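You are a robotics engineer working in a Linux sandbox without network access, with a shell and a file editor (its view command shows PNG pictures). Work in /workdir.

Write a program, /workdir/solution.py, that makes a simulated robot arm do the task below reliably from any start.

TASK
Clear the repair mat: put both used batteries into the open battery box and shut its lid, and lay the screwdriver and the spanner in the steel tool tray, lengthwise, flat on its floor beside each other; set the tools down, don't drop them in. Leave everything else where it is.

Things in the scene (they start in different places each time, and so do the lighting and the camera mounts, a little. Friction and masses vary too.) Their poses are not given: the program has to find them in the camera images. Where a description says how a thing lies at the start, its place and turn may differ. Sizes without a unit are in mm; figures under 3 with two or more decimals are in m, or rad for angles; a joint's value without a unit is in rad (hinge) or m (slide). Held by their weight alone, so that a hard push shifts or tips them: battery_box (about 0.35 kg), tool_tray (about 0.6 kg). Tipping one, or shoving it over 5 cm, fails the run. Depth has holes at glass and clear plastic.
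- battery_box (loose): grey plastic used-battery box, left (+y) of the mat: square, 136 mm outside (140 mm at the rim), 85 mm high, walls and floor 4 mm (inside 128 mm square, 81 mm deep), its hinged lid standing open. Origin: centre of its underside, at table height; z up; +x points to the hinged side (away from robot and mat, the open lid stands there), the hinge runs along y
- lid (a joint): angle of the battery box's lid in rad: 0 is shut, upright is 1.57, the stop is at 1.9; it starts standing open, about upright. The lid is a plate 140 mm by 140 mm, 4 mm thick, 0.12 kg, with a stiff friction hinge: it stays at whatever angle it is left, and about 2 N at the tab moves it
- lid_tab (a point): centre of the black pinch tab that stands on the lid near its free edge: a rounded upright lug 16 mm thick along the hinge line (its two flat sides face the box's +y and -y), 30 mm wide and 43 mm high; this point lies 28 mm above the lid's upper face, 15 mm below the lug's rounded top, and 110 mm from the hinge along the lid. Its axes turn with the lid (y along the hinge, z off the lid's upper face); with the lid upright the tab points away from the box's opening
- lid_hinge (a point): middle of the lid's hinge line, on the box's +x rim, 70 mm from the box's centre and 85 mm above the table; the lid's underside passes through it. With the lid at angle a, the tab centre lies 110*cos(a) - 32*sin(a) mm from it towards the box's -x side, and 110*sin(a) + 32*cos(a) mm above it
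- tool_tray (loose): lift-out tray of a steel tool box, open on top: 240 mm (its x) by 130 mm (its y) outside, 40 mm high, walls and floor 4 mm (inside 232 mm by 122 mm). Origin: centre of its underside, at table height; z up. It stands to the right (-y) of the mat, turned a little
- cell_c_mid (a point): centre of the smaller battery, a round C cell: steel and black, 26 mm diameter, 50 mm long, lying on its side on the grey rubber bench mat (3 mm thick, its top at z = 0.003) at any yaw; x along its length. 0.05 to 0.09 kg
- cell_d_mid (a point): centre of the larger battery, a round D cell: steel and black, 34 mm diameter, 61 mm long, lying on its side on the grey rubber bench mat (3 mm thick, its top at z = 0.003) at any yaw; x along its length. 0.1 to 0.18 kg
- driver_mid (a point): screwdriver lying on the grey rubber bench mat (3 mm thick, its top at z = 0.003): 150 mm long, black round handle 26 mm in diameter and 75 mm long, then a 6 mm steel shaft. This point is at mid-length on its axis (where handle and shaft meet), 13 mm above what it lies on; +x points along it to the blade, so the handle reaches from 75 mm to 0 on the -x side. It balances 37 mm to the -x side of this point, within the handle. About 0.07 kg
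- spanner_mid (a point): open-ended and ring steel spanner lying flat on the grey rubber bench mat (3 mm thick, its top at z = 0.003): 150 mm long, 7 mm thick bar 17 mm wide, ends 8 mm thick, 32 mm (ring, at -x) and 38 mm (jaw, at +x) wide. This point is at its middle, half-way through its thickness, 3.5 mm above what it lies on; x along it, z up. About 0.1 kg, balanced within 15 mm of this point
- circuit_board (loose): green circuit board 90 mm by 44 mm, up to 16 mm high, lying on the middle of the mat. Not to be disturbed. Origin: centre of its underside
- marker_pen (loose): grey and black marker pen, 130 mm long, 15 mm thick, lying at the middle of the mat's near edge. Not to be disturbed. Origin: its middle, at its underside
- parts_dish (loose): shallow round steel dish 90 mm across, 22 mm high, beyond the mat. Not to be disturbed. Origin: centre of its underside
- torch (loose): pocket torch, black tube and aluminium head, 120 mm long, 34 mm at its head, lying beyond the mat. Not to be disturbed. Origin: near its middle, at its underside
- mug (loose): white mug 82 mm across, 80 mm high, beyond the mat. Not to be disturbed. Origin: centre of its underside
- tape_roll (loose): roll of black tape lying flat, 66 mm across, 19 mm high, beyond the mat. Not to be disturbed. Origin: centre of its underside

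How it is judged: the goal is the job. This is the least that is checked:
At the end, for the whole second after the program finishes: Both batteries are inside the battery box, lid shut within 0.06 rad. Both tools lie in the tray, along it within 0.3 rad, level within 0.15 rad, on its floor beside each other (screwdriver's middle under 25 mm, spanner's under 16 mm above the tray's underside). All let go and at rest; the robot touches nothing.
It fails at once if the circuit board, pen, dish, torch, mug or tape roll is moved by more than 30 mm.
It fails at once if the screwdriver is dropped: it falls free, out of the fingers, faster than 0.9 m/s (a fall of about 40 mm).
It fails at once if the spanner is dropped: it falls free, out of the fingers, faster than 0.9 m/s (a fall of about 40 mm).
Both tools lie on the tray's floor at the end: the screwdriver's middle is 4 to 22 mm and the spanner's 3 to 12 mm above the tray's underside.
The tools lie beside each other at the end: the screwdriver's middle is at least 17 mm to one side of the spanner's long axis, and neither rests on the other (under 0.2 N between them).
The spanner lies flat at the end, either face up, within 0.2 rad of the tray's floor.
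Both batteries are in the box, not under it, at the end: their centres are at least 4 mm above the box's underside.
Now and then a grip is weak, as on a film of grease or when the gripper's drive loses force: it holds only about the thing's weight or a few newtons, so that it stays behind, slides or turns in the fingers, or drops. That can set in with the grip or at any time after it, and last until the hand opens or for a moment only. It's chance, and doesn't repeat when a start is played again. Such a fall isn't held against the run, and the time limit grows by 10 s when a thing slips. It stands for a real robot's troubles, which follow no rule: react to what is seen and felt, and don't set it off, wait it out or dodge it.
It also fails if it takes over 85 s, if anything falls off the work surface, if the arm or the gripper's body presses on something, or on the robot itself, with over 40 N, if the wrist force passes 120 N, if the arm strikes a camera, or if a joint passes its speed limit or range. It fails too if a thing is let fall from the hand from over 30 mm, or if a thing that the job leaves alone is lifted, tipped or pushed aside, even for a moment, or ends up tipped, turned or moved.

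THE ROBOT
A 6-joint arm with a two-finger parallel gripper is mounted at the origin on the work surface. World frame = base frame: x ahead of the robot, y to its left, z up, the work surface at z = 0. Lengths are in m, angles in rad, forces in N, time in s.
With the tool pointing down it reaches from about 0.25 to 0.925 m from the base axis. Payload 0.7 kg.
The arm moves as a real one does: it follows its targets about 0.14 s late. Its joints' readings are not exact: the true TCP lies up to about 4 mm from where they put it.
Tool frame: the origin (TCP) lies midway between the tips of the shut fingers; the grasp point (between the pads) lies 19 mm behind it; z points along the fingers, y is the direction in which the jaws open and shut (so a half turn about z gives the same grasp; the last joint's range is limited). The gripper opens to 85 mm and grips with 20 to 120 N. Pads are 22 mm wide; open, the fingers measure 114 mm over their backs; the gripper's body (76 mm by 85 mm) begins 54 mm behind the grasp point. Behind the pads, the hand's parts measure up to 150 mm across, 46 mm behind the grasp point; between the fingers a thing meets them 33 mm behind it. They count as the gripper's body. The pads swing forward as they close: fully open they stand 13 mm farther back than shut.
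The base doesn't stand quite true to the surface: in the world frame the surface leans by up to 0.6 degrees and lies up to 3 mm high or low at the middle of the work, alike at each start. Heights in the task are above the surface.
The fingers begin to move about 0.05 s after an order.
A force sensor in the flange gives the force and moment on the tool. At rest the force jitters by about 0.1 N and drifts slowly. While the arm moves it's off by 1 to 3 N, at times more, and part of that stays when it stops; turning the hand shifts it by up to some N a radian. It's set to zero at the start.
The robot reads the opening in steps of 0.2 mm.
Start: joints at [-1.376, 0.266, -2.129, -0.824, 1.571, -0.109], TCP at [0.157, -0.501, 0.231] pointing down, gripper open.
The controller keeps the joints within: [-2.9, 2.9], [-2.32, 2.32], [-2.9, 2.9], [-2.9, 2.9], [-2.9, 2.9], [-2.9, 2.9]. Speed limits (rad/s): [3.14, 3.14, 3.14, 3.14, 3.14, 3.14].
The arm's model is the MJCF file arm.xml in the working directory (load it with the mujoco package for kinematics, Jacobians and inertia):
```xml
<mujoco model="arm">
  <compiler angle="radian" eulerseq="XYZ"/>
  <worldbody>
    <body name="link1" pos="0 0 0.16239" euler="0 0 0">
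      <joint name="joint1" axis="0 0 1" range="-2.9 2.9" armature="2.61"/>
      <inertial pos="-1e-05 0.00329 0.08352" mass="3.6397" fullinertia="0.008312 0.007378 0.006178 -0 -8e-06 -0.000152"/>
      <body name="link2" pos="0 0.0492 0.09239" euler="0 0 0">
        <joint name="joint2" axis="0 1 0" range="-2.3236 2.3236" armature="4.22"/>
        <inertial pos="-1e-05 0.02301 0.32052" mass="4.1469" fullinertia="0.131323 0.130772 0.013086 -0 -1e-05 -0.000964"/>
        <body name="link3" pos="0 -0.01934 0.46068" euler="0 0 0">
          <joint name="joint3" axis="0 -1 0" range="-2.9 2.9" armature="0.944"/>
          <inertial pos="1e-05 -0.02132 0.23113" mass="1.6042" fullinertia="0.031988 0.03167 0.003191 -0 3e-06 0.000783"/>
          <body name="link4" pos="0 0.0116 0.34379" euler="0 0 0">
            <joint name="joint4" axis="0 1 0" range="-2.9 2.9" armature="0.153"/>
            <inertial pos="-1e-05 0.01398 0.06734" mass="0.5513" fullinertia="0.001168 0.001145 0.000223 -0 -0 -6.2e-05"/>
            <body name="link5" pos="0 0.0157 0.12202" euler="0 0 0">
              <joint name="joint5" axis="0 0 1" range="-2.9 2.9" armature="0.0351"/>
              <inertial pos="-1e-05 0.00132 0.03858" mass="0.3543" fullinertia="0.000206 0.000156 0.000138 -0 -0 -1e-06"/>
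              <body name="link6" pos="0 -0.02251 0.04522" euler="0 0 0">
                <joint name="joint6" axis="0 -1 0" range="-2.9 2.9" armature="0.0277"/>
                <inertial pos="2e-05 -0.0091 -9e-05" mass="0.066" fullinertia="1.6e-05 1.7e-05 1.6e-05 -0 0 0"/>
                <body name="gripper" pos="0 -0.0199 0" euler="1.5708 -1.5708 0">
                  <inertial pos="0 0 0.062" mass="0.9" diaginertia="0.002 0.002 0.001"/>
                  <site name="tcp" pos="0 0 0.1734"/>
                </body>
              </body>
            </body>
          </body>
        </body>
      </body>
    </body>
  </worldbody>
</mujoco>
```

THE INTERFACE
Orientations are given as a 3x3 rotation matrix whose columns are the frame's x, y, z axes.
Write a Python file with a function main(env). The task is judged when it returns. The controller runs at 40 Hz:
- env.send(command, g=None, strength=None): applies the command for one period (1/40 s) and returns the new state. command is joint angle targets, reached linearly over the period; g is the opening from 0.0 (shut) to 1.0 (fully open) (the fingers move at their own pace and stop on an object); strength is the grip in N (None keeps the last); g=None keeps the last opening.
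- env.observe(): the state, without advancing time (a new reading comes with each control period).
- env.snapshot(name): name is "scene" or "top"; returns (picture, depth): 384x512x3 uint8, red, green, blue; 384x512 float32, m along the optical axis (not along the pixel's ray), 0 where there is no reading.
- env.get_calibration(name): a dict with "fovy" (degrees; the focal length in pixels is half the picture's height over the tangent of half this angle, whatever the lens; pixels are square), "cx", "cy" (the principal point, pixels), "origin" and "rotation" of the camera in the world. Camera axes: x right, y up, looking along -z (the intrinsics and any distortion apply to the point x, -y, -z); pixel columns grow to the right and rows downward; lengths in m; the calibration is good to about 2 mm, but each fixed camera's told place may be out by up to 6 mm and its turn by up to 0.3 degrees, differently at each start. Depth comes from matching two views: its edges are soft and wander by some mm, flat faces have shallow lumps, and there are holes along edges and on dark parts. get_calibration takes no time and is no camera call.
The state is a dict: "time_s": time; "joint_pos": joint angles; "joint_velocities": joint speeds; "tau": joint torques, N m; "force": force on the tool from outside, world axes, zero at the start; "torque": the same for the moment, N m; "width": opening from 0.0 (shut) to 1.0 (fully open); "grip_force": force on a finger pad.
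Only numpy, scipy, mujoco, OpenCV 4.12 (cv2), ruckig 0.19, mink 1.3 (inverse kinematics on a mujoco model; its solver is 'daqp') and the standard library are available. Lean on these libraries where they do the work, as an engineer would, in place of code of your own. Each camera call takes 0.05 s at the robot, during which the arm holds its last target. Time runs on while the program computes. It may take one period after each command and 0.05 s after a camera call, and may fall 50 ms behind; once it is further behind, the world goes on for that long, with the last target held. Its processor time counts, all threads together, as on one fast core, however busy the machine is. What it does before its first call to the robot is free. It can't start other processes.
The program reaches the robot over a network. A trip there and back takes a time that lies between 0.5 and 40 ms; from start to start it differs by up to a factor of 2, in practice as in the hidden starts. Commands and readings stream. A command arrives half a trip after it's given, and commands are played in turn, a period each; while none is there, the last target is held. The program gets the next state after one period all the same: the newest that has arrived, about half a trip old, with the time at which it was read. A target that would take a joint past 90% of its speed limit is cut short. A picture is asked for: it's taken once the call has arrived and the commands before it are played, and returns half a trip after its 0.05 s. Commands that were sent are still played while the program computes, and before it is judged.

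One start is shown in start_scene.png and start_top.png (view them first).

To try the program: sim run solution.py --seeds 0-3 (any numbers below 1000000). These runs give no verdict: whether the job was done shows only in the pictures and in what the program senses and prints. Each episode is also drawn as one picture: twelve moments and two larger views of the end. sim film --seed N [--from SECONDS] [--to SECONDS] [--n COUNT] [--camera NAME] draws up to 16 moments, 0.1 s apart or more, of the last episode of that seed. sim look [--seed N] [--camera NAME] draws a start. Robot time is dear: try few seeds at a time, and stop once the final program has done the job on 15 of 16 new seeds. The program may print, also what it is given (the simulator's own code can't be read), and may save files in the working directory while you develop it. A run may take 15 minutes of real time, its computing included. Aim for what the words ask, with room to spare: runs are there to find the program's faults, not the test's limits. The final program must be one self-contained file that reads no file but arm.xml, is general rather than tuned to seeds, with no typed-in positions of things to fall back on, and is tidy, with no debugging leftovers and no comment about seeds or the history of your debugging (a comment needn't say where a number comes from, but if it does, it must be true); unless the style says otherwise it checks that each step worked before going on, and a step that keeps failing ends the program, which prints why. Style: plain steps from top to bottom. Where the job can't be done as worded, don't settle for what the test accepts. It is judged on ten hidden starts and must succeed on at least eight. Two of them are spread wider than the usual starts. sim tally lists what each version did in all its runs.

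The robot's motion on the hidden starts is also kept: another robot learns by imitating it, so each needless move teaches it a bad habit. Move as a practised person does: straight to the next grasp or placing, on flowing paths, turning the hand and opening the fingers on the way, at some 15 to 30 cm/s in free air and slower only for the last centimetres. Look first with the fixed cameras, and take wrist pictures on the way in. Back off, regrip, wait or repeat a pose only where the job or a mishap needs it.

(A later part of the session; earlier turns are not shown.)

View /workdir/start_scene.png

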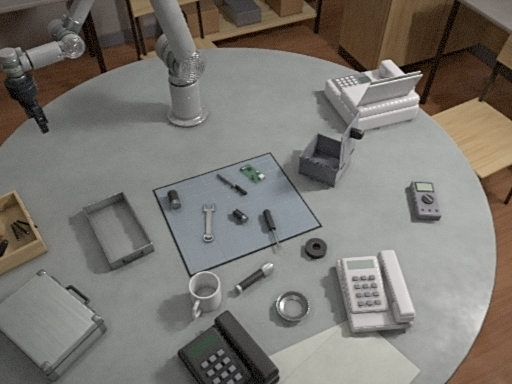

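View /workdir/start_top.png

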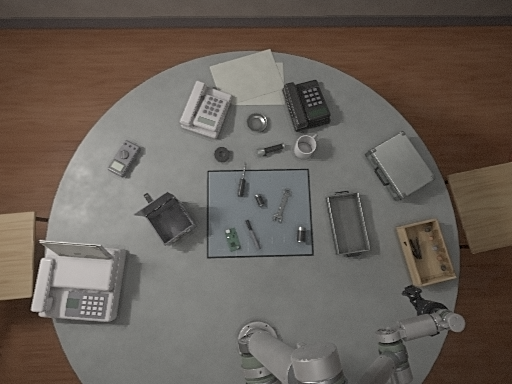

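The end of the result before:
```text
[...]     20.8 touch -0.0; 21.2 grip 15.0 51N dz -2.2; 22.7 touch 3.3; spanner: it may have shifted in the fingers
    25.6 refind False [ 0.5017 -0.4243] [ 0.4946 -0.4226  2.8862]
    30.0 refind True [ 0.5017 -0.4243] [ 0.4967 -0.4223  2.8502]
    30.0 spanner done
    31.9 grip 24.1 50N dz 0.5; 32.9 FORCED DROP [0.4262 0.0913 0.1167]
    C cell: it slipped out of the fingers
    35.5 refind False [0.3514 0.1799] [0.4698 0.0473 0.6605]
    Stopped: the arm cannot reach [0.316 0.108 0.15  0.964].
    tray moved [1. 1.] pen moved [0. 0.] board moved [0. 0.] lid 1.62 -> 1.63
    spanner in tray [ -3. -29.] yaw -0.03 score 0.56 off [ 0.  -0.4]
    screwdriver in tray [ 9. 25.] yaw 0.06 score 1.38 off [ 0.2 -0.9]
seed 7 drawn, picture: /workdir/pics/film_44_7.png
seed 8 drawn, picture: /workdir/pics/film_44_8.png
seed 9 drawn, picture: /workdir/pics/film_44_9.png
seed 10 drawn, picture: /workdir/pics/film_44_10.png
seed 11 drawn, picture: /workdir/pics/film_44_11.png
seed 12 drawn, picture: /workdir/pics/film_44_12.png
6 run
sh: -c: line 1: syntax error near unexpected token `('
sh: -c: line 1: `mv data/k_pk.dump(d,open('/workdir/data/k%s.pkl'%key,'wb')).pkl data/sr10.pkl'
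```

```bash
cd /workdir; rm -f data/k*.pkl; python dev/log.py 12 5.7 9.9 5;  python dev/log.py 12 22.2 23 2; python dev/log.py 9 29.6 30.3 2; sim film --seed 12 --from 32.6 --to 35.6 --n 8;  sim film --seed 11 --from 25 --to 27.5 --n 8
```

View /workdir/pics/film_44_12.png

View /workdir/pics/film_44_11.png

```text
t | cmd xyz yaw roll | tcp xyz | F | w grip
5.70 | 610 95 5.8 -1.62 0.00 | 610.0 95.4 6.3 | 0.8 0.4 0.9 | 25.7 0.3
5.83 | 610 95 5.8 -1.62 0.00 | 610.2 95.4 6.5 | -2.5 0.5 3.6 | 23.2 50.0
5.95 | 610 95 7.7 -1.62 0.00 | 610.2 95.4 6.5 | -2.5 0.6 3.3 | 23.2 50.0
6.08 | 610 95 19.8 -1.62 0.00 | 610.1 95.4 6.5 | 0.9 0.8 1.8 | 23.2 49.9
6.20 | 610 95 47.4 -1.62 0.00 | 609.1 95.4 14.2 | -1.2 0.8 -1.8 | 23.2 49.6
6.33 | 608 85 77.8 -1.60 0.00 | 610.7 95.6 39.7 | -0.9 -0.5 -2.0 | 23.2 49.6
6.45 | 603 59 96.4 -1.54 0.00 | 610.9 90.6 70.6 | 0.5 1.3 -1.5 | 23.2 49.6
6.58 | 597 26 103.5 -1.46 0.00 | 607.6 69.0 92.5 | -0.8 1.2 -0.6 | 23.2 49.6
6.70 | 591 -8 104.9 -1.38 0.00 | 602.2 37.4 102.3 | -1.0 0.9 0.7 | 23.2 49.6
6.83 | 585 -43 105.0 -1.29 0.00 | 595.0 3.2 104.1 | -1.3 1.1 -0.5 | 23.2 49.6
6.95 | 578 -77 105.0 -1.21 0.00 | 588.6 -31.4 104.3 | 0.7 2.0 -0.9 | 23.2 49.6
7.08 | 572 -111 105.0 -1.13 0.00 | 582.5 -66.0 104.2 | 1.2 0.4 -0.5 | 23.2 49.6
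7.20 | 566 -146 105.0 -1.05 0.00 | 576.4 -100.6 104.2 | -1.7 -0.3 0.8 | 24.3 13.5
7.33 | 559 -180 105.0 -0.97 0.00 | 569.3 -134.9 104.4 | 0.5 -1.4 -0.4 | 24.3 12.2
7.45 | 553 -215 105.0 -0.89 0.00 | 562.3 -169.0 105.8 | 0.5 -0.7 0.1 | 24.3 12.2
7.58 | 547 -249 105.0 -0.81 0.00 | 556.7 -203.7 107.4 | 0.8 -0.2 0.3 | 24.3 12.2
7.70 | 540 -284 105.0 -0.73 0.00 | 550.6 -238.1 107.5 | 0.9 -0.0 0.0 | 24.3 12.2
7.83 | 534 -318 105.0 -0.64 0.00 | 544.5 -272.6 107.5 | 0.3 0.4 -0.2 | 24.3 12.2
7.95 | 528 -352 105.0 -0.56 0.00 | 538.5 -307.1 107.5 | 0.0 -0.1 -0.1 | 24.3 12.2
8.07 | 521 -387 104.8 -0.48 0.00 | 532.4 -341.6 107.6 | -0.6 0.2 -1.1 | 24.3 12.2
8.20 | 515 -421 102.5 -0.40 0.00 | 526.4 -376.0 107.4 | 1.2 -0.0 -1.5 | 24.3 12.2
8.32 | 509 -453 93.6 -0.32 0.00 | 520.5 -410.5 105.7 | 0.3 -1.4 -0.8 | 24.3 12.2
8.45 | 505 -474 74.5 -0.28 0.00 | 515.0 -443.0 98.5 | 0.7 -0.2 0.0 | 24.3 12.2
8.57 | 505 -478 51.6 -0.27 0.00 | 510.0 -464.8 80.9 | -0.2 -2.3 -0.4 | 24.3 12.2
8.70 | 505 -478 32.7 -0.27 0.00 | 508.1 -472.7 58.6 | 0.5 -1.3 -0.4 | 24.3 12.2
8.82 | 505 -478 19.3 -0.27 0.00 | 507.7 -473.9 38.5 | 1.0 -0.6 -0.7 | 24.3 12.2
8.95 | 505 -478 11.6 -0.27 0.00 | 506.8 -475.3 23.3 | 0.4 -1.9 -1.0 | 24.3 12.2
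9.07 | 505 -478 9.0 -0.27 0.00 | 505.5 -476.5 13.7 | 1.1 -0.5 -0.6 | 24.3 12.2
9.20 | 505 -478 7.3 -0.27 0.00 | 505.0 -477.5 10.0 | 0.5 -1.2 -0.4 | 24.3 12.2
9.32 | 505 -478 5.5 -0.27 0.00 | 504.9 -478.0 8.2 | 0.5 -0.7 -0.1 | 24.3 12.2
9.45 | 505 -478 3.8 -0.27 0.00 | 504.9 -478.3 6.6 | 0.4 -0.5 1.4 | 24.3 12.2
9.57 | 505 -478 2.0 -0.27 0.00 | 505.0 -478.4 4.9 | 0.8 -0.6 1.9 | 24.3 12.5
9.70 | 505 -479 6.8 -0.27 0.00 | 505.9 -479.3 4.8 | 0.6 -1.0 1.9 | 24.8 1.5
9.82 | 505 -479 7.4 -0.27 0.00 | 505.2 -478.7 4.2 | 1.5 -1.7 2.4 | 33.0 0.9
t | cmd xyz yaw roll | tcp xyz | F | w grip
22.20 | 501 -424 38.0 -0.26 0.00 | 504.2 -418.8 65.6 | -0.4 -1.6 -0.4 | 14.7 53.3
22.25 | 501 -424 31.1 -0.26 0.00 | 502.7 -420.5 56.2 | 0.7 -1.4 -0.8 | 14.7 53.3
22.30 | 501 -424 25.2 -0.26 0.00 | 501.9 -421.2 47.4 | 0.1 -0.7 -1.1 | 14.7 53.3
22.35 | 501 -424 19.9 -0.26 0.00 | 501.6 -421.4 39.4 | 0.1 -1.3 -0.2 | 14.7 53.3
22.40 | 501 -424 15.5 -0.26 0.00 | 501.6 -421.7 32.4 | 0.3 -0.8 -1.1 | 14.7 53.3
22.45 | 501 -424 11.8 -0.26 0.00 | 501.7 -422.1 26.3 | 0.6 -1.0 -0.4 | 14.7 53.3
22.50 | 501 -424 9.2 -0.26 0.00 | 501.7 -422.5 20.9 | 0.3 -1.0 -1.4 | 14.7 53.3
22.55 | 501 -424 7.6 -0.26 0.00 | 501.6 -422.8 16.3 | 0.6 -1.0 -1.4 | 14.7 53.3
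22.60 | 501 -424 6.6 -0.26 0.00 | 501.5 -423.1 12.6 | 1.0 -1.1 -0.8 | 14.7 53.3
22.65 | 501 -424 5.9 -0.26 0.00 | 501.4 -423.3 9.9 | 0.9 -0.4 -0.6 | 14.7 53.4
22.70 | 501 -424 5.2 -0.26 0.00 | 501.5 -423.7 8.4 | 0.2 0.1 1.6 | 14.7 53.7
22.75 | 502 -424 9.9 -0.26 0.00 | 501.7 -424.1 7.5 | -0.2 -0.2 3.2 | 14.7 53.8
22.80 | 502 -424 9.9 -0.26 0.00 | 501.7 -424.3 7.0 | 0.4 -0.2 3.2 | 14.7 53.8
22.85 | 502 -424 9.9 -0.26 0.00 | 501.7 -424.3 7.0 | 0.4 -0.4 -0.1 | 18.2 0.0
22.90 | 502 -424 9.9 -0.26 0.00 | 501.7 -424.3 7.0 | 0.5 -0.8 0.3 | 23.6 0.0
22.95 | 502 -424 10.5 -0.26 0.00 | 501.6 -424.2 6.9 | 0.5 -0.6 0.1 | 24.1 0.0
23.00 | 502 -424 12.8 -0.26 0.00 | 501.5 -424.0 7.0 | 0.7 -0.9 0.1 | 24.1 0.0
t | cmd xyz yaw roll | tcp xyz | F | w grip
29.61 | 486 380 39.1 3.03 -0.50 | 486.4 377.4 44.6 | -3.8 -2.1 -2.3 | 32.0 49.7
29.66 | 486 381 37.5 3.03 -0.50 | 486.4 378.4 42.8 | -4.1 -1.5 -2.2 | 32.0 49.7
29.71 | 486 382 35.9 3.03 -0.50 | 486.3 379.3 41.1 | -4.6 -1.7 -2.4 | 32.0 49.7
29.76 | 486 382 34.3 3.03 -0.50 | 486.3 380.1 39.4 | -4.4 -1.5 -2.1 | 32.0 49.7
29.81 | 487 383 32.7 3.03 -0.50 | 486.4 380.9 37.7 | -4.4 -1.6 -2.4 | 32.0 49.7
29.86 | 487 384 31.1 3.03 -0.50 | 486.5 381.8 36.1 | -5.0 -2.8 0.5 | 32.0 50.1
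29.91 | 487 385 29.5 3.03 -0.50 | 487.5 382.9 35.7 | -3.9 -2.9 6.1 | 32.0 50.5
29.96 | 488 383 37.6 3.03 -0.50 | 488.5 384.0 35.4 | -4.0 -3.8 10.0 | 32.0 51.0
30.01 | 488 383 37.7 3.03 -0.50 | 489.4 384.9 35.3 | -3.8 -3.7 10.9 | 32.0 51.2
30.06 | 488 383 38.9 3.03 -0.50 | 489.5 385.0 35.5 | -4.3 -1.7 8.8 | 32.0 50.8
30.11 | 487 381 42.2 3.03 -0.50 | 489.3 384.9 35.8 | -4.1 -1.3 4.2 | 32.0 50.3
30.16 | 487 378 48.5 3.03 -0.50 | 489.0 384.7 36.2 | -4.1 -1.2 -2.1 | 32.0 49.8
30.21 | 486 374 57.7 3.03 -0.50 | 488.1 384.2 37.4 | -3.2 -1.2 -3.7 | 32.0 49.7
30.26 | 485 368 69.0 3.03 -0.50 | 486.2 382.7 40.9 | -3.4 -0.3 -4.1 | 32.0 49.7
picture: /workdir/pics/part_2_12.png
picture: /workdir/pics/part_3_11.png
```

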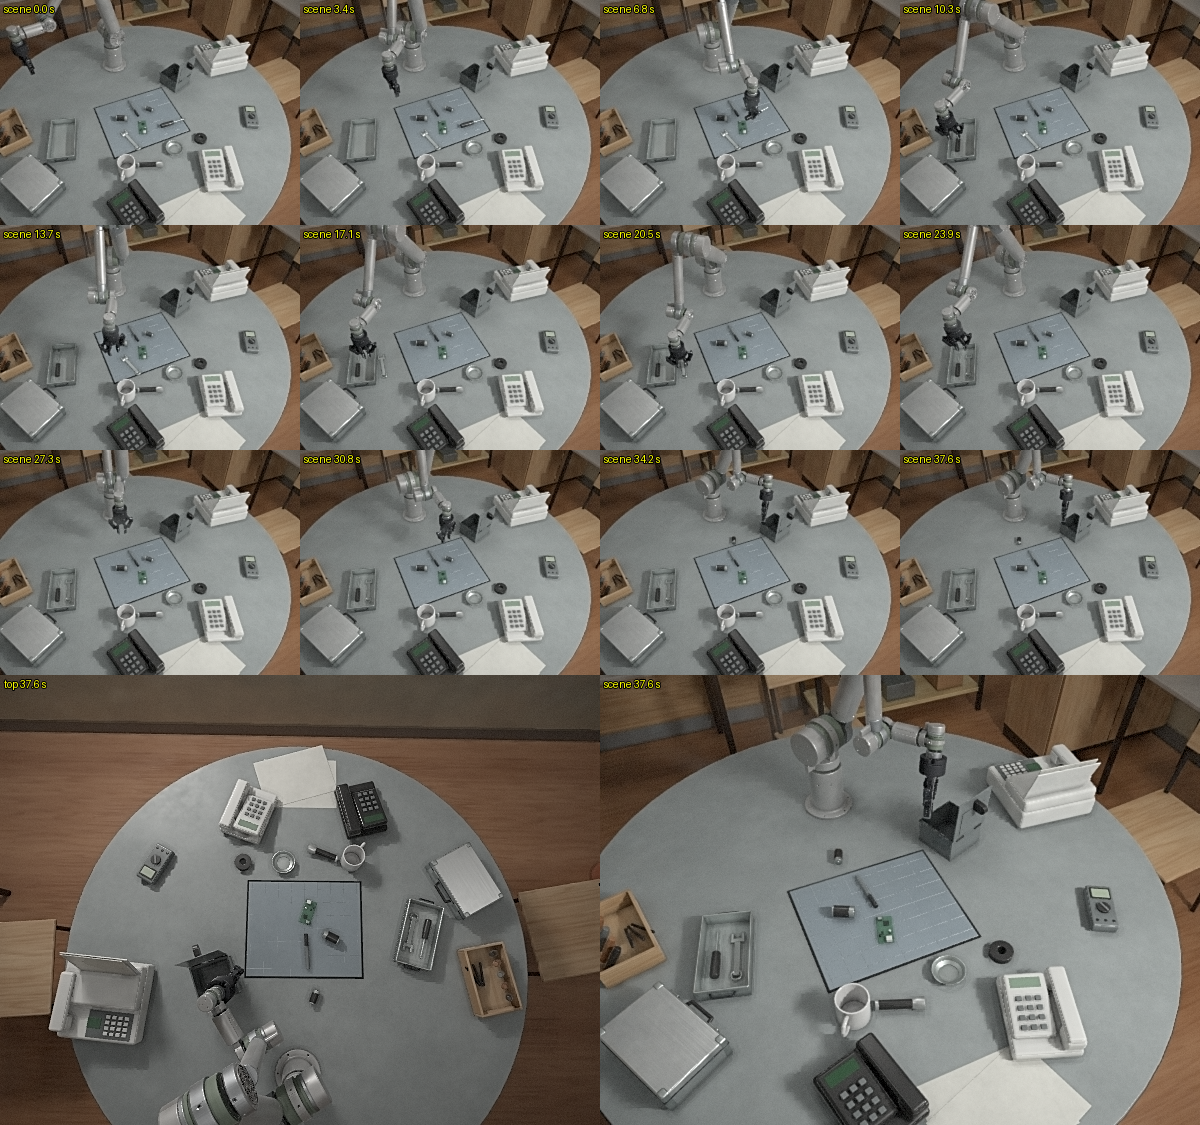

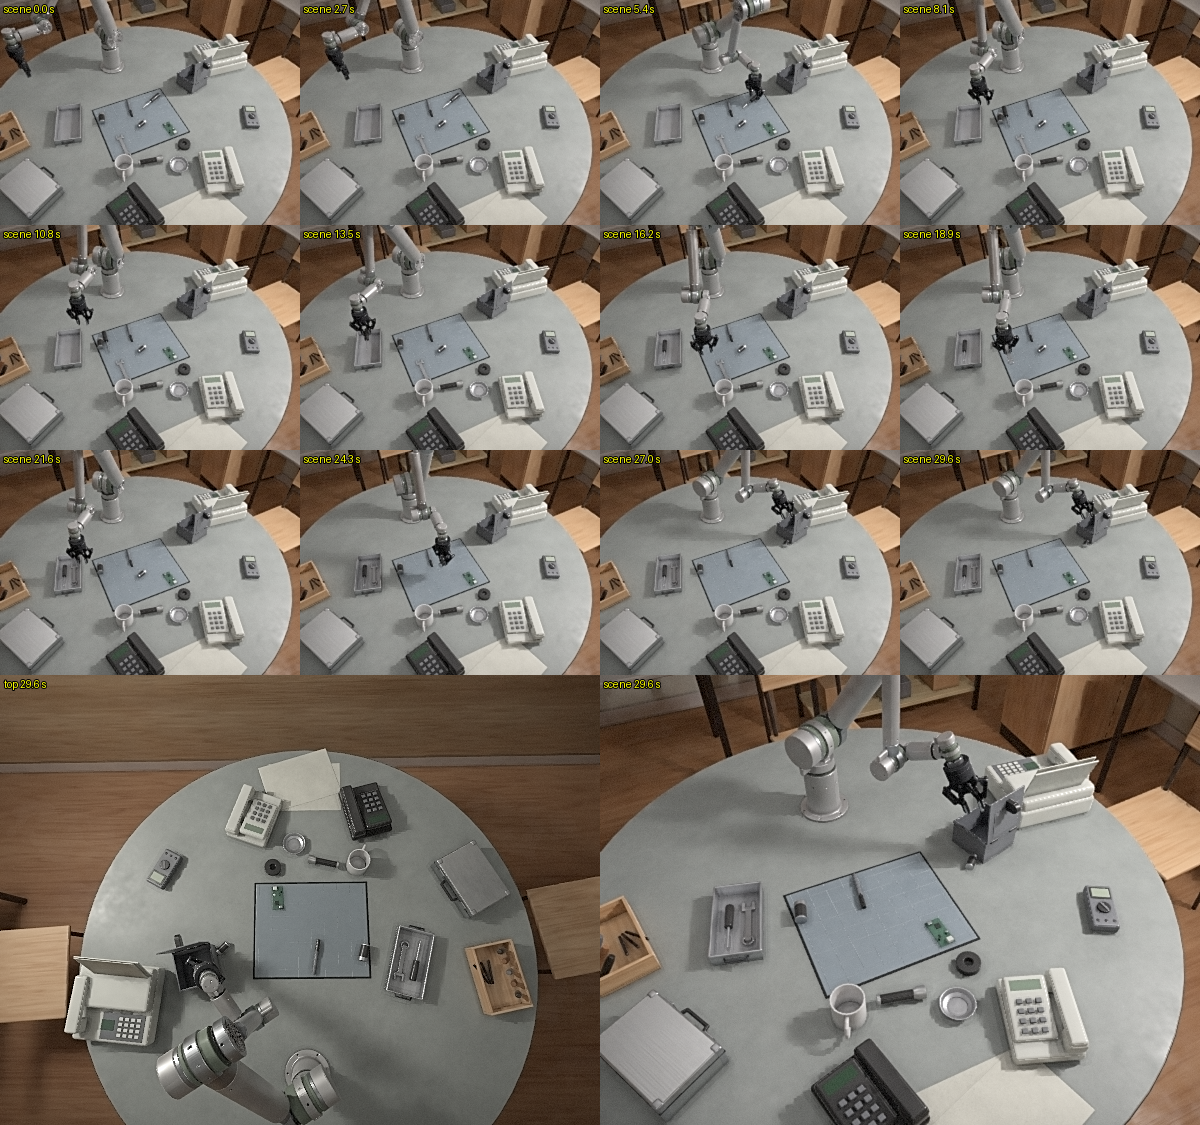

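```bash
cd /workdir; cat > dev/t5.py <<'E'
import sys; sys.path.insert(0,'dev')
exec(open('solution.py').read()); from fake import Env
np.set_printoptions(precision=2,suppress=True,linewidth=200)
e=Env(0); sc=Scene(e); arm=Arm(e,sc); MODEL.jnt_range[:,1]=9
for z in (0.005,.07,.11,.15,.25):
    q=arm.joints; h=arm.hand; g=np.array([.45,0,z,0,0,.03])
    for t in np.linspace(0,1,20): q=arm.inverse(h+(g-h)*t,q)
    for r in np.arange(.45,.21,-.01):
        g[0]=r
        try: q=arm.inverse(g,q)
        except Failure: print('fail',r); break
        if round(r*100) in (40,35,30,26,23): print(z,round(r,2),q)
E
python dev/t5.py; python dev/log.py 12 33 40 8; python -c "
import pickle;print(pickle.load(open('data/sr12.pkl','rb'))['log'][-1,18:])"
```

```text
0.005 0.4 [-0.15  0.91 -2.63 -1.97  1.58 -0.15]
0.005 0.35 [-0.17  1.05 -2.79 -2.27  1.58 -0.17]
0.005 0.3 [-0.2   1.42 -2.98 -2.83  1.58 -0.2 ]
fail 0.27999999999999986
0.07 0.4 [-0.15  0.63 -2.63 -1.7   1.58 -0.15]
0.07 0.35 [-0.17  0.69 -2.79 -1.91  1.58 -0.17]
0.07 0.3 [-0.2   0.93 -2.99 -2.35  1.58 -0.2 ]
fail 0.27999999999999986
0.11 0.4 [-0.15  0.46 -2.61 -1.5   1.58 -0.15]
0.11 0.35 [-0.17  0.46 -2.76 -1.64  1.58 -0.17]
0.11 0.3 [-0.2   0.53 -2.92 -1.88  1.58 -0.2 ]
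fail 0.25999999999999984
0.15 0.4 [-0.15  0.29 -2.57 -1.29  1.58 -0.15]
0.15 0.35 [-0.17  0.24 -2.7  -1.37  1.58 -0.17]
0.15 0.3 [-0.2   0.19 -2.83 -1.46  1.58 -0.2 ]
0.15 0.26 [-0.23  0.17 -2.94 -1.54  1.58 -0.23]
0.15 0.23 [-0.26  0.18 -3.04 -1.64  1.58 -0.26]
0.25 0.4 [-0.15 -0.02 -2.4  -0.81  1.58 -0.15]
0.25 0.35 [-0.17 -0.13 -2.5  -0.8   1.58 -0.17]
0.25 0.3 [-0.2  -0.28 -2.59 -0.74  1.58 -0.2 ]
0.25 0.26 [-0.23 -0.41 -2.65 -0.66  1.58 -0.23]
0.25 0.23 [-0.27 -0.53 -2.68 -0.58  1.58 -0.27]
t | cmd xyz yaw roll | tcp xyz | F | w grip
33.02 | 367 148 120.0 0.89 -0.24 | 402.2 116.1 121.5 | 1.3 -0.1 0.9 | 25.5 0.0
33.22 | 342 193 120.0 0.96 -0.32 | 364.5 157.3 121.7 | 1.7 -1.1 1.1 | 0.0 0.0
33.42 | 339 201 121.5 0.96 -0.32 | 343.4 193.8 120.7 | 0.5 0.6 1.7 | 22.0 0.0
33.62 | 339 201 144.1 0.96 -0.32 | 339.5 197.9 124.2 | 1.7 -0.5 -1.2 | 37.0 0.0
33.82 | 339 201 150.0 0.96 -0.32 | 340.7 198.8 145.7 | 2.3 -0.9 1.2 | 37.0 0.0
[ 0.54192316  0.42201766 -2.68877192 -1.68123526  1.27910568 -0.44244788]
```

```bash
cd /workdir; cat > dev/ed.py <<'E'
s=open('/workdir/solution.py').read()
def rep(a,b):
    global s
    assert s.count(a)==1,(s.count(a),a); s=s.replace(a,b)
def between(a,b,new):
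    global s
    i=s.index(a); j=s.index(b,i) if b else len(s); s=s[:i]+new+s[j:]
def save(): open('/workdir/solution.py','w').write(s)
E
PYTHONPATH=dev python - <<'E'
from ed import *
between('def hand_rotation','def setback','''def asked_rotation(hand):
    c, s, cr, sr = np.cos(hand[YAW]), np.sin(hand[YAW]), np.cos(hand[ROLL]), np.sin(hand[ROLL])
    return np.array([[c, -s, 0], [s, c, 0], [0, 0, 1]]) @ [[1, 0, 0], [0, -cr, sr], [0, -sr, -cr]]


def fold_margin(hand):
    """How much nearer to the shoulder the fourth joint may come before the arm is folded too tightly."""
    fingers = asked_rotation(hand)[:, 2]
    wrist = hand[:3] - 0.193 * fingers
    reach = np.hypot(*wrist[:2])
    slope = np.arctan2(fingers[:2] @ wrist[:2] / reach, -fingers[2])
    out, below = reach - 0.005 - 0.167 * np.cos(slope), 0.255 - wrist[2] + 0.167 * np.sin(slope)
    return np.hypot(out, min(below, 0.06)) - 0.6 * max(below - 0.06, 0) - 0.185


def outward_lean(hand):
    """The rotation vector by which the hand must lean away from the base to reach a place close to it."""
    return np.clip(-5 * fold_margin(hand), 0, 0.7) * np.array([-hand[Y], hand[X], 0]) / np.hypot(*hand[:2])


def hand_rotation(hand):
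    return cv2.Rodrigues(outward_lean(hand))[0] @ asked_rotation(hand)


''')
between('''    styles = [(pose[2], across''','''    return max(grasps''','''    styles = [(0, 0, across, shift, 0.12 * abs(shift)) for shift in shifts]
    if name in CELLS:
        styles += [(np.pi / 2, 0, 2 * shape.parts[0][1], 0, 0.004)]
        styles += [(0, skew, across, shift, 0.004) for skew in (-0.5, 0.5) for shift in shifts[:3]]
    gaps = np.array([(9, 9), (6, 6), (4, 9), (9, 4), (4, 4), (2, 7), (7, 2), (2, 2)]) / 1000
    raises = (0,) if name == "spanner" else (0, 0.006)
    grasps = []
    for raised, (turn, skew, thickness, shift, cost), (left, right) in product(raises, styles, gaps):
        frame = np.r_[from_frame(pose, [shape.balance + shift, 0]), pose[2] + turn + skew]
        span = thickness / np.cos(skew) + PAD_WIDTH * np.tan(abs(skew))
        hand = np.r_[from_frame(frame, [0, (left - right) / 2, z + raised - setback(thickness)]), frame[2], 0,
                     span + left + right]
        hand[Z] += np.abs(hand_rotation(hand)[2, :2]) @ [PAD_WIDTH / 2, hand[OPENING] / 2]
        room = min(clearance(hand, points), left, right)
        grasps.append(Grasp(min(room, 0.006) - cost - 0.5 * max(hand[Z] - z, 0), hand, room, thickness, skew))
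        if grasps[-1].merit > 0.005:
            break
''')
rep('"merit hand room thickness"','"merit hand room thickness skew"')
rep("A hemmed-in cell is taken by its ends.","A hemmed-in cell is taken askew or by its ends.")
between('def hold_of','def held_pose','''def hold_of(scene, name, grasp, hand):
    """How a thing sits in the hand once the fingers have shut on it and squared it up."""
    pose = scene.poses[name]
    return Hold(to_frame(hand[[X, Y, YAW]], pose[:2])[0], pose[2] + grasp.skew - hand[YAW],
                hand[Z] - scene.underside(name), grasp.thickness)


''')
rep('''    most_room = max(way.room for way in ways)
    return [way for way in ways if way.room > most_room - 0.0005]''','''    merits = [way.room - 0.2 * max(0.045 - fold_margin(way.place), 0) for way in ways]
    return [way for way, merit in zip(ways, merits) if merit > max(merits) - 0.0005]''')
between('def pick(arm','def set_down','''def feeling_legs(hand, speed):
    """Legs down to just above a pose, and creeping on through it."""
    return [(at_height(hand, hand[Z] + 0.004), speed), (at_height(hand, hand[Z] - 0.012), CREEP)]


def pick(arm, scene, name, grasp):
    """Go to a thing and grip it.  Returns how it sits in the hand."""
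    def turning(hand):
        place = plan_place(scene, name, hand, hold_of(scene, name, grasp, hand)).place
        return (hand[YAW] - arm.hand[YAW]) ** 2 + (place[YAW] - hand[YAW]) ** 2

    hand = min((grasp.hand + turn for turn in wrist_turns(grasp.hand, np.pi)), key=turning)
    tallest = obstacles(scene, name, hand[:2])[:, 2].max(initial=0)
    over = at_height(hand, np.clip(tallest + 0.025, hand[Z] + 0.06, 0.11))
    legs = route(scene, arm.way_out, over) + [(at_height(hand, hand[Z] + 0.04), FAST if grasp.room > 0 else WARY)]
    speed = NEAR if grasp.room >= AMPLE and not scene.propped[name] else WARY
    arm.way_out = over
    if name == "spanner" and not scene.propped[name]:       # so flat that the fingertips must feel for the surface
        touch = at_height(hand, hand[Z] - GRASPS[name][1] - setback(hand[OPENING]))
        error = arm.lower(legs + feeling_legs(touch, speed), touch)
        if error is None or error > 0.0055:
            arm.ease_off()
            raise Mishap("the fingertips did not find the surface")
        if block_distance(to_frame(scene.mat, hand[:2]), 0, scene.mat_half) < -0.01:
            arm.origin = arm.origin + [0, 0, error]
        else:
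            hand = at_height(hand, hand[Z] + error)
        arm.send(at_height(hand, hand[Z] + 0.0025))         # overshoot, to break the joints' friction
        arm.hold(0.075)
        arm.send(hand)
    else:
        blocked = arm.lower(legs + [(hand, speed)], hand)
        if blocked is not None:
            arm.ease_off()
            if blocked > 0.008:
                raise Mishap("a finger landed on something")
        arm.hold(0.05)
    arm.grip(grasp.thickness)
    return hold_of(scene, name, grasp, at_height(hand, arm.tcp()[Z]))


''')
between('def look_again','def push_lid','''def look_again(arm, scene, name, spot):
    """After a mishap near a spot, find everything anew: with the hand just raised, or else drawn back."""
    if arm.hand[Z] > arm.way_out[Z] or np.linalg.norm(arm.way_out[:2] - arm.hand[:2]) > 0.07:
        arm.way_out = at_height(arm.hand, max(arm.hand[Z], CRUISE))
    bearing = 0.2 if spot[1] < -0.1 else -0.8
    drawn_back = np.r_[0.33 * np.cos(bearing), 0.33 * np.sin(bearing), 0.2,
                       np.clip(arm.hand[YAW], bearing - 2.5, bearing + 2.5), 0, arm.hand[OPENING]]
    for view, radius, share in ((at_height(arm.way_out, 0.15), 0.25, 1.0), (drawn_back, 0.5, LIKELY)):
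        arm.move(route(scene, arm.way_out, view))
        arm.way_out = view
        arm.hold(0.15)
        scene.look()
        seen = {other for other in scene.poses if other != name and scene.find_near(other, scene.poses[other][:2], 0.04)}
        if HOME[name] in seen if arm.held_width else find_at_rest(scene, name, spot, radius, share):
            return
    if arm.held_width or scene.find_propped(name, spot):
        return
    if name in TOOLS or not scene.inside("box", spot, 0.08):
        raise Failure(f"the {name} is nowhere to be seen")
    scene.put(name, scene.poses["box"].copy())    # it fell over the box, whose walls hide it


def put_away(arm, scene, name):
    """Put a tool in the tray or a cell in the box, trying again after a mishap."""
    for _ in range(5):
        try:
            if not arm.held_width:
                grasp = plan_grasp(scene, name)
                arm.last_held = grasp.hand[:3]
                hold = pick(arm, scene, name, grasp)
                if grasp.room < 0:
                    raise Mishap("the hand may have nudged something")
            set_down(arm, scene, name, hold)
            return
        except Mishap as mishap:
            print(f"{name}: {mishap}")
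        spot = arm.last_held[:2]
        if name in CELLS and not arm.held_width and arm.last_held[Z] < BOX_RIM and scene.inside("box", spot):
            scene.put(name, np.r_[spot, arm.hand[YAW]])
            return
        look_again(arm, scene, name, spot)
        landed_well = tool_lies_well(scene, name) if name in TOOLS else scene.inside("box", scene.poses[name][:2])
        if landed_well and not arm.held_width:
            return
    raise Failure(f"the {name} could not be put away")


''')
rep("LET_GO = 0.007 ",'HOME = {name: "tray" if name in TOOLS else "box" for name in TOOLS + CELLS}\nLET_GO = 0.007 ')
rep('''        put_away(arm, scene, max(astray, key=lambda name: (scene.propped[name], plan_grasp(scene, name).merit)))
        look_again(arm, scene, astray[0])''','''        name = max(astray, key=lambda name: (scene.propped[name], plan_grasp(scene, name).merit))
        put_away(arm, scene, name)
        look_again(arm, scene, name, scene.poses[name][:2])''')
rep('''        self.way_out = self.hand  ''','''        self.last_held = None                     # where the TCP was when it last had a thing between the pads
        self.way_out = self.hand  ''')
rep('''            if self.width() < 0.002:''','''            if self.width() > 0.8 * self.held_width and self.state["grip_force"] > 0.2:
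                self.last_held = self.tcp()
            if self.width() < 0.002:''')
rep("FULL_OPENING, GRIP_STRENGTH = 0.085, 50","FULL_OPENING, PAD_WIDTH, GRIP_STRENGTH = 0.085, 0.022, 50")
rep("JOINT_RATE = 1.7","JOINT_RATE = 1.6                                  # rad/s")
save()
E
sed -i 's/def _arm(r,arm,sc,n):/def _arm(r,arm,sc,n,*k):/' dev/drop.py
sed -i "s/d={n:\[r for m,r in _P if m==n\] for/d={n:[r for m,r in _P if m==n][:18] for/" dev/hooks.py
cat > dev/t6.py <<'E'
# kinematic dry run on an ideal arm, with widely spread poses
import sys; sys.path.insert(0,'dev')
exec(open('solution.py').read()); from fake import Env
np.set_printoptions(precision=2,suppress=True,linewidth=200)
e=Env(0); sc=Scene(e); sc.survey(); sc.clutter=np.zeros((0,3)); rng=np.random.default_rng(1); Q=[];H=[]
def send(q,g,st): Q.append(q); H.append(arm.hand); return dict(e.d['st'],joint_pos=q)
e.send=send; Arm.grip=lambda s,t:None
def lower(s,legs,h):
    feel=legs[-1][1]==CREEP; s.move(legs[:-1]+[(h,legs[-1][1])]); return 0 if feel else None
Arm.lower=lower
for k in range(45):
    Q.clear();H.clear()
    sc.put('box',rng.uniform([.27,.28,.1],[.58,.47,.95])); sc.put('tray',rng.uniform([.27,-.53,-.45],[.63,-.33,.45])); sc.lid=rng.uniform(1.3,1.7)
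    P=[]
    for n in list(SHAPES)[2:]:
        while 1:
            p=rng.uniform([.34,-.22,-3.2],[.68,.17,3.2])
            if all(np.linalg.norm(p[:2]-o[:2])>.1 for o in P): break
        P.append(p); sc.put(n,p)
    arm=Arm(e,sc)
    try:
        for n in TOOLS+CELLS: put_away(arm,sc,n)
        m=len(H); push_lid(arm,sc)
    except Failure as f: print('FAIL',f,sc.poses['box']); continue
    q=np.array(Q); B=from_frame(sc.poses['box'],box_points(sc.lid)); c=[(clearance(h,B),h[2]) for h in H[:m:2] if h[1]>.05]
    print(sc.poses['box'],'%.2f'%sc.lid,'qmin',q.min(0)[2:4],'q6 %.2f v %.2f'%(abs(q[:,5]).max(),abs(np.diff(q,axis=0)).max()*40),'clear',np.array(min(c))*1000,[np.round(to_frame(sc.poses['box'],sc.poses[n][:2])*1000) for n in CELLS][1],'lean %.2f'%max(np.linalg.norm(outward_lean(h)) for h in H),len(H)/40)
E
OMP_NUM_THREADS=1 python dev/t6.py
cat > dev/t7.py <<'E'
import sys; sys.path.insert(0,'dev')
exec(open('solution.py').read()); from fake import Env
np.set_printoptions(precision=3,suppress=True,linewidth=200)
for s in sys.argv[1:]:
    e=Env('r'+s); it={n:iter(e.d[n]) for n in('top','scene')}; e.snapshot=lambda n:next(it[n])
    sc=Scene(e); sc.survey()
    for k in range(len(e.d['top'])//3-1):
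        sc.look(); o=''
        for n in TOOLS+CELLS: sc.poses.pop(n,0)
        for n in ('D cell','screwdriver','C cell','spanner'):
            p,v=sc.locate(n,np.array([.2,-.55]),np.array([.75,.5])); o+=' %s %s %.2f'%(n[:2],p[:2],v)
            if v>SURE_SCORE[n]*LIKELY: sc.poses[n]=p
        print(s,k,o)
E
OMP_NUM_THREADS=1 python dev/t7.py 11 12 19 9
```

```text
[0.43 0.46 0.22] 1.63 qmin [-2.67 -2.02] q6 1.56 v 1.89 clear [ 6.49 18.66] [32. 33.] lean 0.00 32.75
[0.53 0.33 0.28] 1.36 qmin [-2.53 -1.93] q6 2.01 v 1.60 clear [ 5.94 33.22] [-4.  2.] lean 0.00 27.85
[0.51 0.41 0.21] 1.48 qmin [-2.65 -1.96] q6 1.78 v 1.60 clear [6.67 8.19] [-4.  2.] lean 0.00 30.025
[0.43 0.43 0.35] 1.69 qmin [-2.75 -2.04] q6 2.56 v 1.69 clear [ 6.49 18.66] [32. 33.] lean 0.07 32.65
[0.57 0.33 0.74] 1.31 qmin [-2.42 -1.85] q6 1.92 v 1.60 clear [ 4.58 45.86] [-4. -2.] lean 0.00 28.0
[0.46 0.33 0.77] 1.52 qmin [-2.7  -2.06] q6 2.09 v 1.58 clear [6.67 8.18] [-4.  2.] lean 0.00 30.775
[0.39 0.28 0.17] 1.65 qmin [-2.69 -2.46] q6 2.22 v 1.58 clear [6.67 8.18] [-4.  2.] lean 0.00 32.25
[0.56 0.35 0.74] 1.52 qmin [-2.79 -2.28] q6 1.01 v 1.57 clear [6.67 8.18] [-4.  2.] lean 0.04 32.075
[0.52 0.44 0.25] 1.50 qmin [-2.75 -1.87] q6 1.57 v 1.93 clear [ 6.49 18.66] [ 32. -33.] lean 0.06 30.3
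[0.32 0.36 0.47] 1.38 qmin [-2.75 -2.42] q6 2.11 v 1.60 clear [ 6.27 33.35] [-4.  2.] lean 0.17 30.35
[0.34 0.47 0.72] 1.48 qmin [-2.73 -2.05] q6 2.56 v 1.72 clear [ 6.49 18.66] [ 32. -33.] lean 0.00 32.025
[0.41 0.45 0.46] 1.61 qmin [-2.77 -2.06] q6 1.22 v 1.57 clear [6.67 8.18] [-4.  2.] lean 0.03 33.35
[0.58 0.29 0.8 ] 1.57 qmin [-2.69 -2.06] q6 2.34 v 1.57 clear [6.67 8.18] [-4. -2.] lean 0.00 28.225
[0.42 0.32 0.47] 1.67 qmin [-2.57 -2.16] q6 1.30 v 2.20 clear [ 6.49 18.66] [32. 33.] lean 0.00 29.3
[0.28 0.3  0.55] 1.38 qmin [-2.79 -2.48] q6 1.57 v 1.60 clear [ 6.32 35.46] [-4. -2.] lean 0.11 32.05
[0.4  0.33 0.65] 1.39 qmin [-2.75 -2.11] q6 1.07 v 1.60 clear [ 6.44 33.29] [-4.  2.] lean 0.15 29.1
[0.46 0.39 0.16] 1.54 qmin [-2.54 -2.06] q6 1.42 v 1.57 clear [6.67 8.18] [-4.  2.] lean 0.00 32.475
[0.39 0.32 0.46] 1.68 qmin [-2.8  -2.29] q6 1.07 v 2.23 clear [6.67 8.19] [-4.  2.] lean 0.05 31.6
[0.28 0.31 0.79] 1.35 qmin [-2.8  -2.62] q6 1.57 v 1.76 clear [ 5.74 33.97] [-4.  2.] lean 0.14 29.025
[0.28 0.33 0.28] 1.58 qmin [-2.79 -2.16] q6 2.13 v 1.76 clear [6.67 8.18] [-4.  2.] lean 0.13 29.625
[0.34 0.35 0.85] 1.43 qmin [-2.65 -2.33] q6 1.80 v 2.20 clear [ 6.49 18.66] [ 32. -33.] lean 0.00 31.275
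[0.41 0.39 0.18] 1.45 qmin [-2.52 -2.18] q6 2.16 v 1.72 clear [ 6.49 18.66] [32. 33.] lean 0.00 30.3
[0.34 0.46 0.63] 1.65 qmin [-2.62 -2.11] q6 1.02 v 2.23 clear [ 6.49 18.66] [ 32. -33.] lean 0.00 34.175
[0.46 0.36 0.87] 1.36 qmin [-2.45 -2.09] q6 2.07 v 1.70 clear [ 5.94 34.18] [ 32. -33.] lean 0.00 31.675
[0.49 0.32 0.58] 1.40 qmin [-2.75 -2.04] q6 1.29 v 1.60 clear [ 6.62 33.53] [-4.  2.] lean 0.00 31.275
[0.55 0.33 0.93] 1.49 qmin [-2.56 -1.96] q6 1.87 v 1.60 clear [6.67 8.18] [-4. -2.] lean 0.00 31.45
[0.47 0.37 0.48] 1.67 qmin [-2.55 -1.96] q6 2.30 v 1.60 clear [6.67 8.19] [-4.  2.] lean 0.00 32.375
[0.33 0.3  0.22] 1.31 qmin [-2.79 -2.14] q6 1.67 v 1.60 clear [ 4.63 46.84] [-4. -2.] lean 0.03 28.65
[0.48 0.44 0.16] 1.31 qmin [-2.4  -1.95] q6 1.30 v 1.60 clear [ 5.05 34.15] [-4.  2.] lean 0.00 32.5
[0.39 0.28 0.22] 1.42 qmin [-2.77 -2.45] q6 1.09 v 1.59 clear [6.67 8.18] [-4.  2.] lean 0.00 30.3
[0.29 0.4  0.63] 1.37 qmin [-2.67 -2.08] q6 1.47 v 1.60 clear [ 5.96 33.86] [-4. -2.] lean 0.00 30.85
[0.39 0.36 0.54] 1.32 qmin [-2.66 -2.2 ] q6 1.05 v 1.60 clear [ 5.26 35.22] [-4.  2.] lean 0.00 29.425
[0.35 0.38 0.83] 1.39 qmin [-2.8  -2.21] q6 2.36 v 1.60 clear [ 6.37 34.11] [-4. -2.] lean 0.10 31.325
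[0.39 0.44 0.44] 1.43 qmin [-2.61 -2.08] q6 1.78 v 1.59 clear [6.67 8.18] [-4.  2.] lean 0.00 32.55
[0.28 0.3  0.32] 1.48 qmin [-2.8  -2.27] q6 1.12 v 1.63 clear [6.78 8.83] [-4. -2.] lean 0.16 30.15
[0.55 0.34 0.39] 1.43 qmin [-2.4  -1.81] q6 2.47 v 1.69 clear [ 6.49 18.66] [ 32. -33.] lean 0.00 29.25
[0.28 0.29 0.45] 1.65 qmin [-2.78 -2.45] q6 1.62 v 1.60 clear [6.67 8.19] [-4. -2.] lean 0.06 28.675
[0.43 0.35 0.68] 1.52 qmin [-2.53 -2.06] q6 1.62 v 2.23 clear [ 6.49 18.66] [32. 33.] lean 0.00 30.375
[0.45 0.34 0.56] 1.45 qmin [-2.76 -2.19] q6 1.69 v 2.20 clear [ 6.49 18.66] [32. 33.] lean 0.00 29.0
[0.32 0.36 0.48] 1.50 qmin [-2.65 -2.11] q6 1.26 v 1.57 clear [6.67 8.18] [-4. -2.] lean 0.00 31.025
[0.34 0.34 0.58] 1.51 qmin [-2.75 -2.36] q6 2.57 v 2.28 clear [ 6.49 18.66] [32. 33.] lean 0.10 32.375
[0.3  0.36 0.75] 1.60 qmin [-2.79 -2.32] q6 2.44 v 1.60 clear [6.67 8.18] [-4. -2.] lean 0.02 32.55
[0.56 0.37 0.2 ] 1.44 qmin [-2.64 -1.84] q6 1.35 v 1.59 clear [6.67 8.18] [-4.  2.] lean 0.00 29.6
[0.29 0.4  0.36] 1.35 qmin [-2.77 -2.46] q6 2.47 v 1.76 clear [ 5.69 34.88] [32. 33.] lean 0.00 30.325
[0.46 0.35 0.7 ] 1.36 qmin [-2.64 -2.03] q6 1.55 v 1.60 clear [ 5.78 34.55] [-4. -2.] lean 0.00 29.875
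11 0  D  [ 0.419 -0.213] 2.23 sc [ 0.414 -0.176] 1.33 C  [ 0.543 -0.018] 2.29 sp [ 0.631 -0.159] 0.68
11 1  D  [ 0.419 -0.214] 2.20 sc [ 0.414 -0.176] 1.32 C  [ 0.543 -0.017] 2.32 sp [ 0.631 -0.158] 0.67
11 2  D  [ 0.416 -0.214] 2.40 sc [ 0.39  -0.406] 1.51 C  [0.439 0.313] 1.85 sp [ 0.388 -0.353] 0.54
12 0  D  [ 0.477 -0.118] 2.31 sc [ 0.471 -0.471] 1.30 C  [0.468 0.046] 2.35 sp [ 0.624 -0.123] 0.69
12 1  D  [ 0.478 -0.118] 2.31 sc [ 0.469 -0.47 ] 1.22 C  [0.468 0.046] 2.31 sp [ 0.526 -0.355] 0.68
12 2  D  [ 0.477 -0.117] 2.33 sc [ 0.468 -0.47 ] 1.16 C  [0.468 0.046] 2.29 sp [ 0.498 -0.424] 0.44
12 3  D  [ 0.477 -0.117] 2.36 sc [ 0.471 -0.471] 1.38 C  [0.47  0.047] 2.30 sp [ 0.497 -0.423] 0.53
12 4  D  [ 0.476 -0.117] 2.29 sc [ 0.471 -0.471] 1.38 C  [0.284 0.03 ] 1.15 sp [ 0.497 -0.423] 0.55
19 0  D  [0.418 0.08 ] 2.15 sc [0.634 0.17 ] 1.25 C  [ 0.463 -0.04 ] 2.36 sp [ 0.631 -0.079] 0.68
19 1  D  [0.424 0.081] 2.38 sc [0.635 0.171] 1.46 C  [ 0.462 -0.04 ] 2.35 sp [ 0.63  -0.078] 0.65
19 2  D  [0.424 0.081] 2.37 sc [ 0.361 -0.357] 1.43 C  [ 0.46  -0.038] 2.24 sp [ 0.341 -0.31 ] 0.65
19 3  D  [ 0.321 -0.36 ] 1.80 sc [ 0.362 -0.359] 1.42 C  [0.315 0.366] 1.32 sp [ 0.344 -0.308] 0.68
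9 0  D  [0.492 0.049] 2.34 sc [ 0.555 -0.367] 1.33 C  [ 0.635 -0.101] 2.27 sp [ 0.517 -0.238] 0.69
9 1  D  [ 0.516 -0.38 ] 1.77 sc [ 0.558 -0.368] 1.47 C  [ 0.416 -0.401] 1.24 sp [ 0.534 -0.321] 0.71
9 2  D  [ 0.515 -0.381] 1.79 sc [ 0.558 -0.368] 1.41 C  [ 0.416 -0.4  ] 1.30 sp [ 0.534 -0.322] 0.66
```

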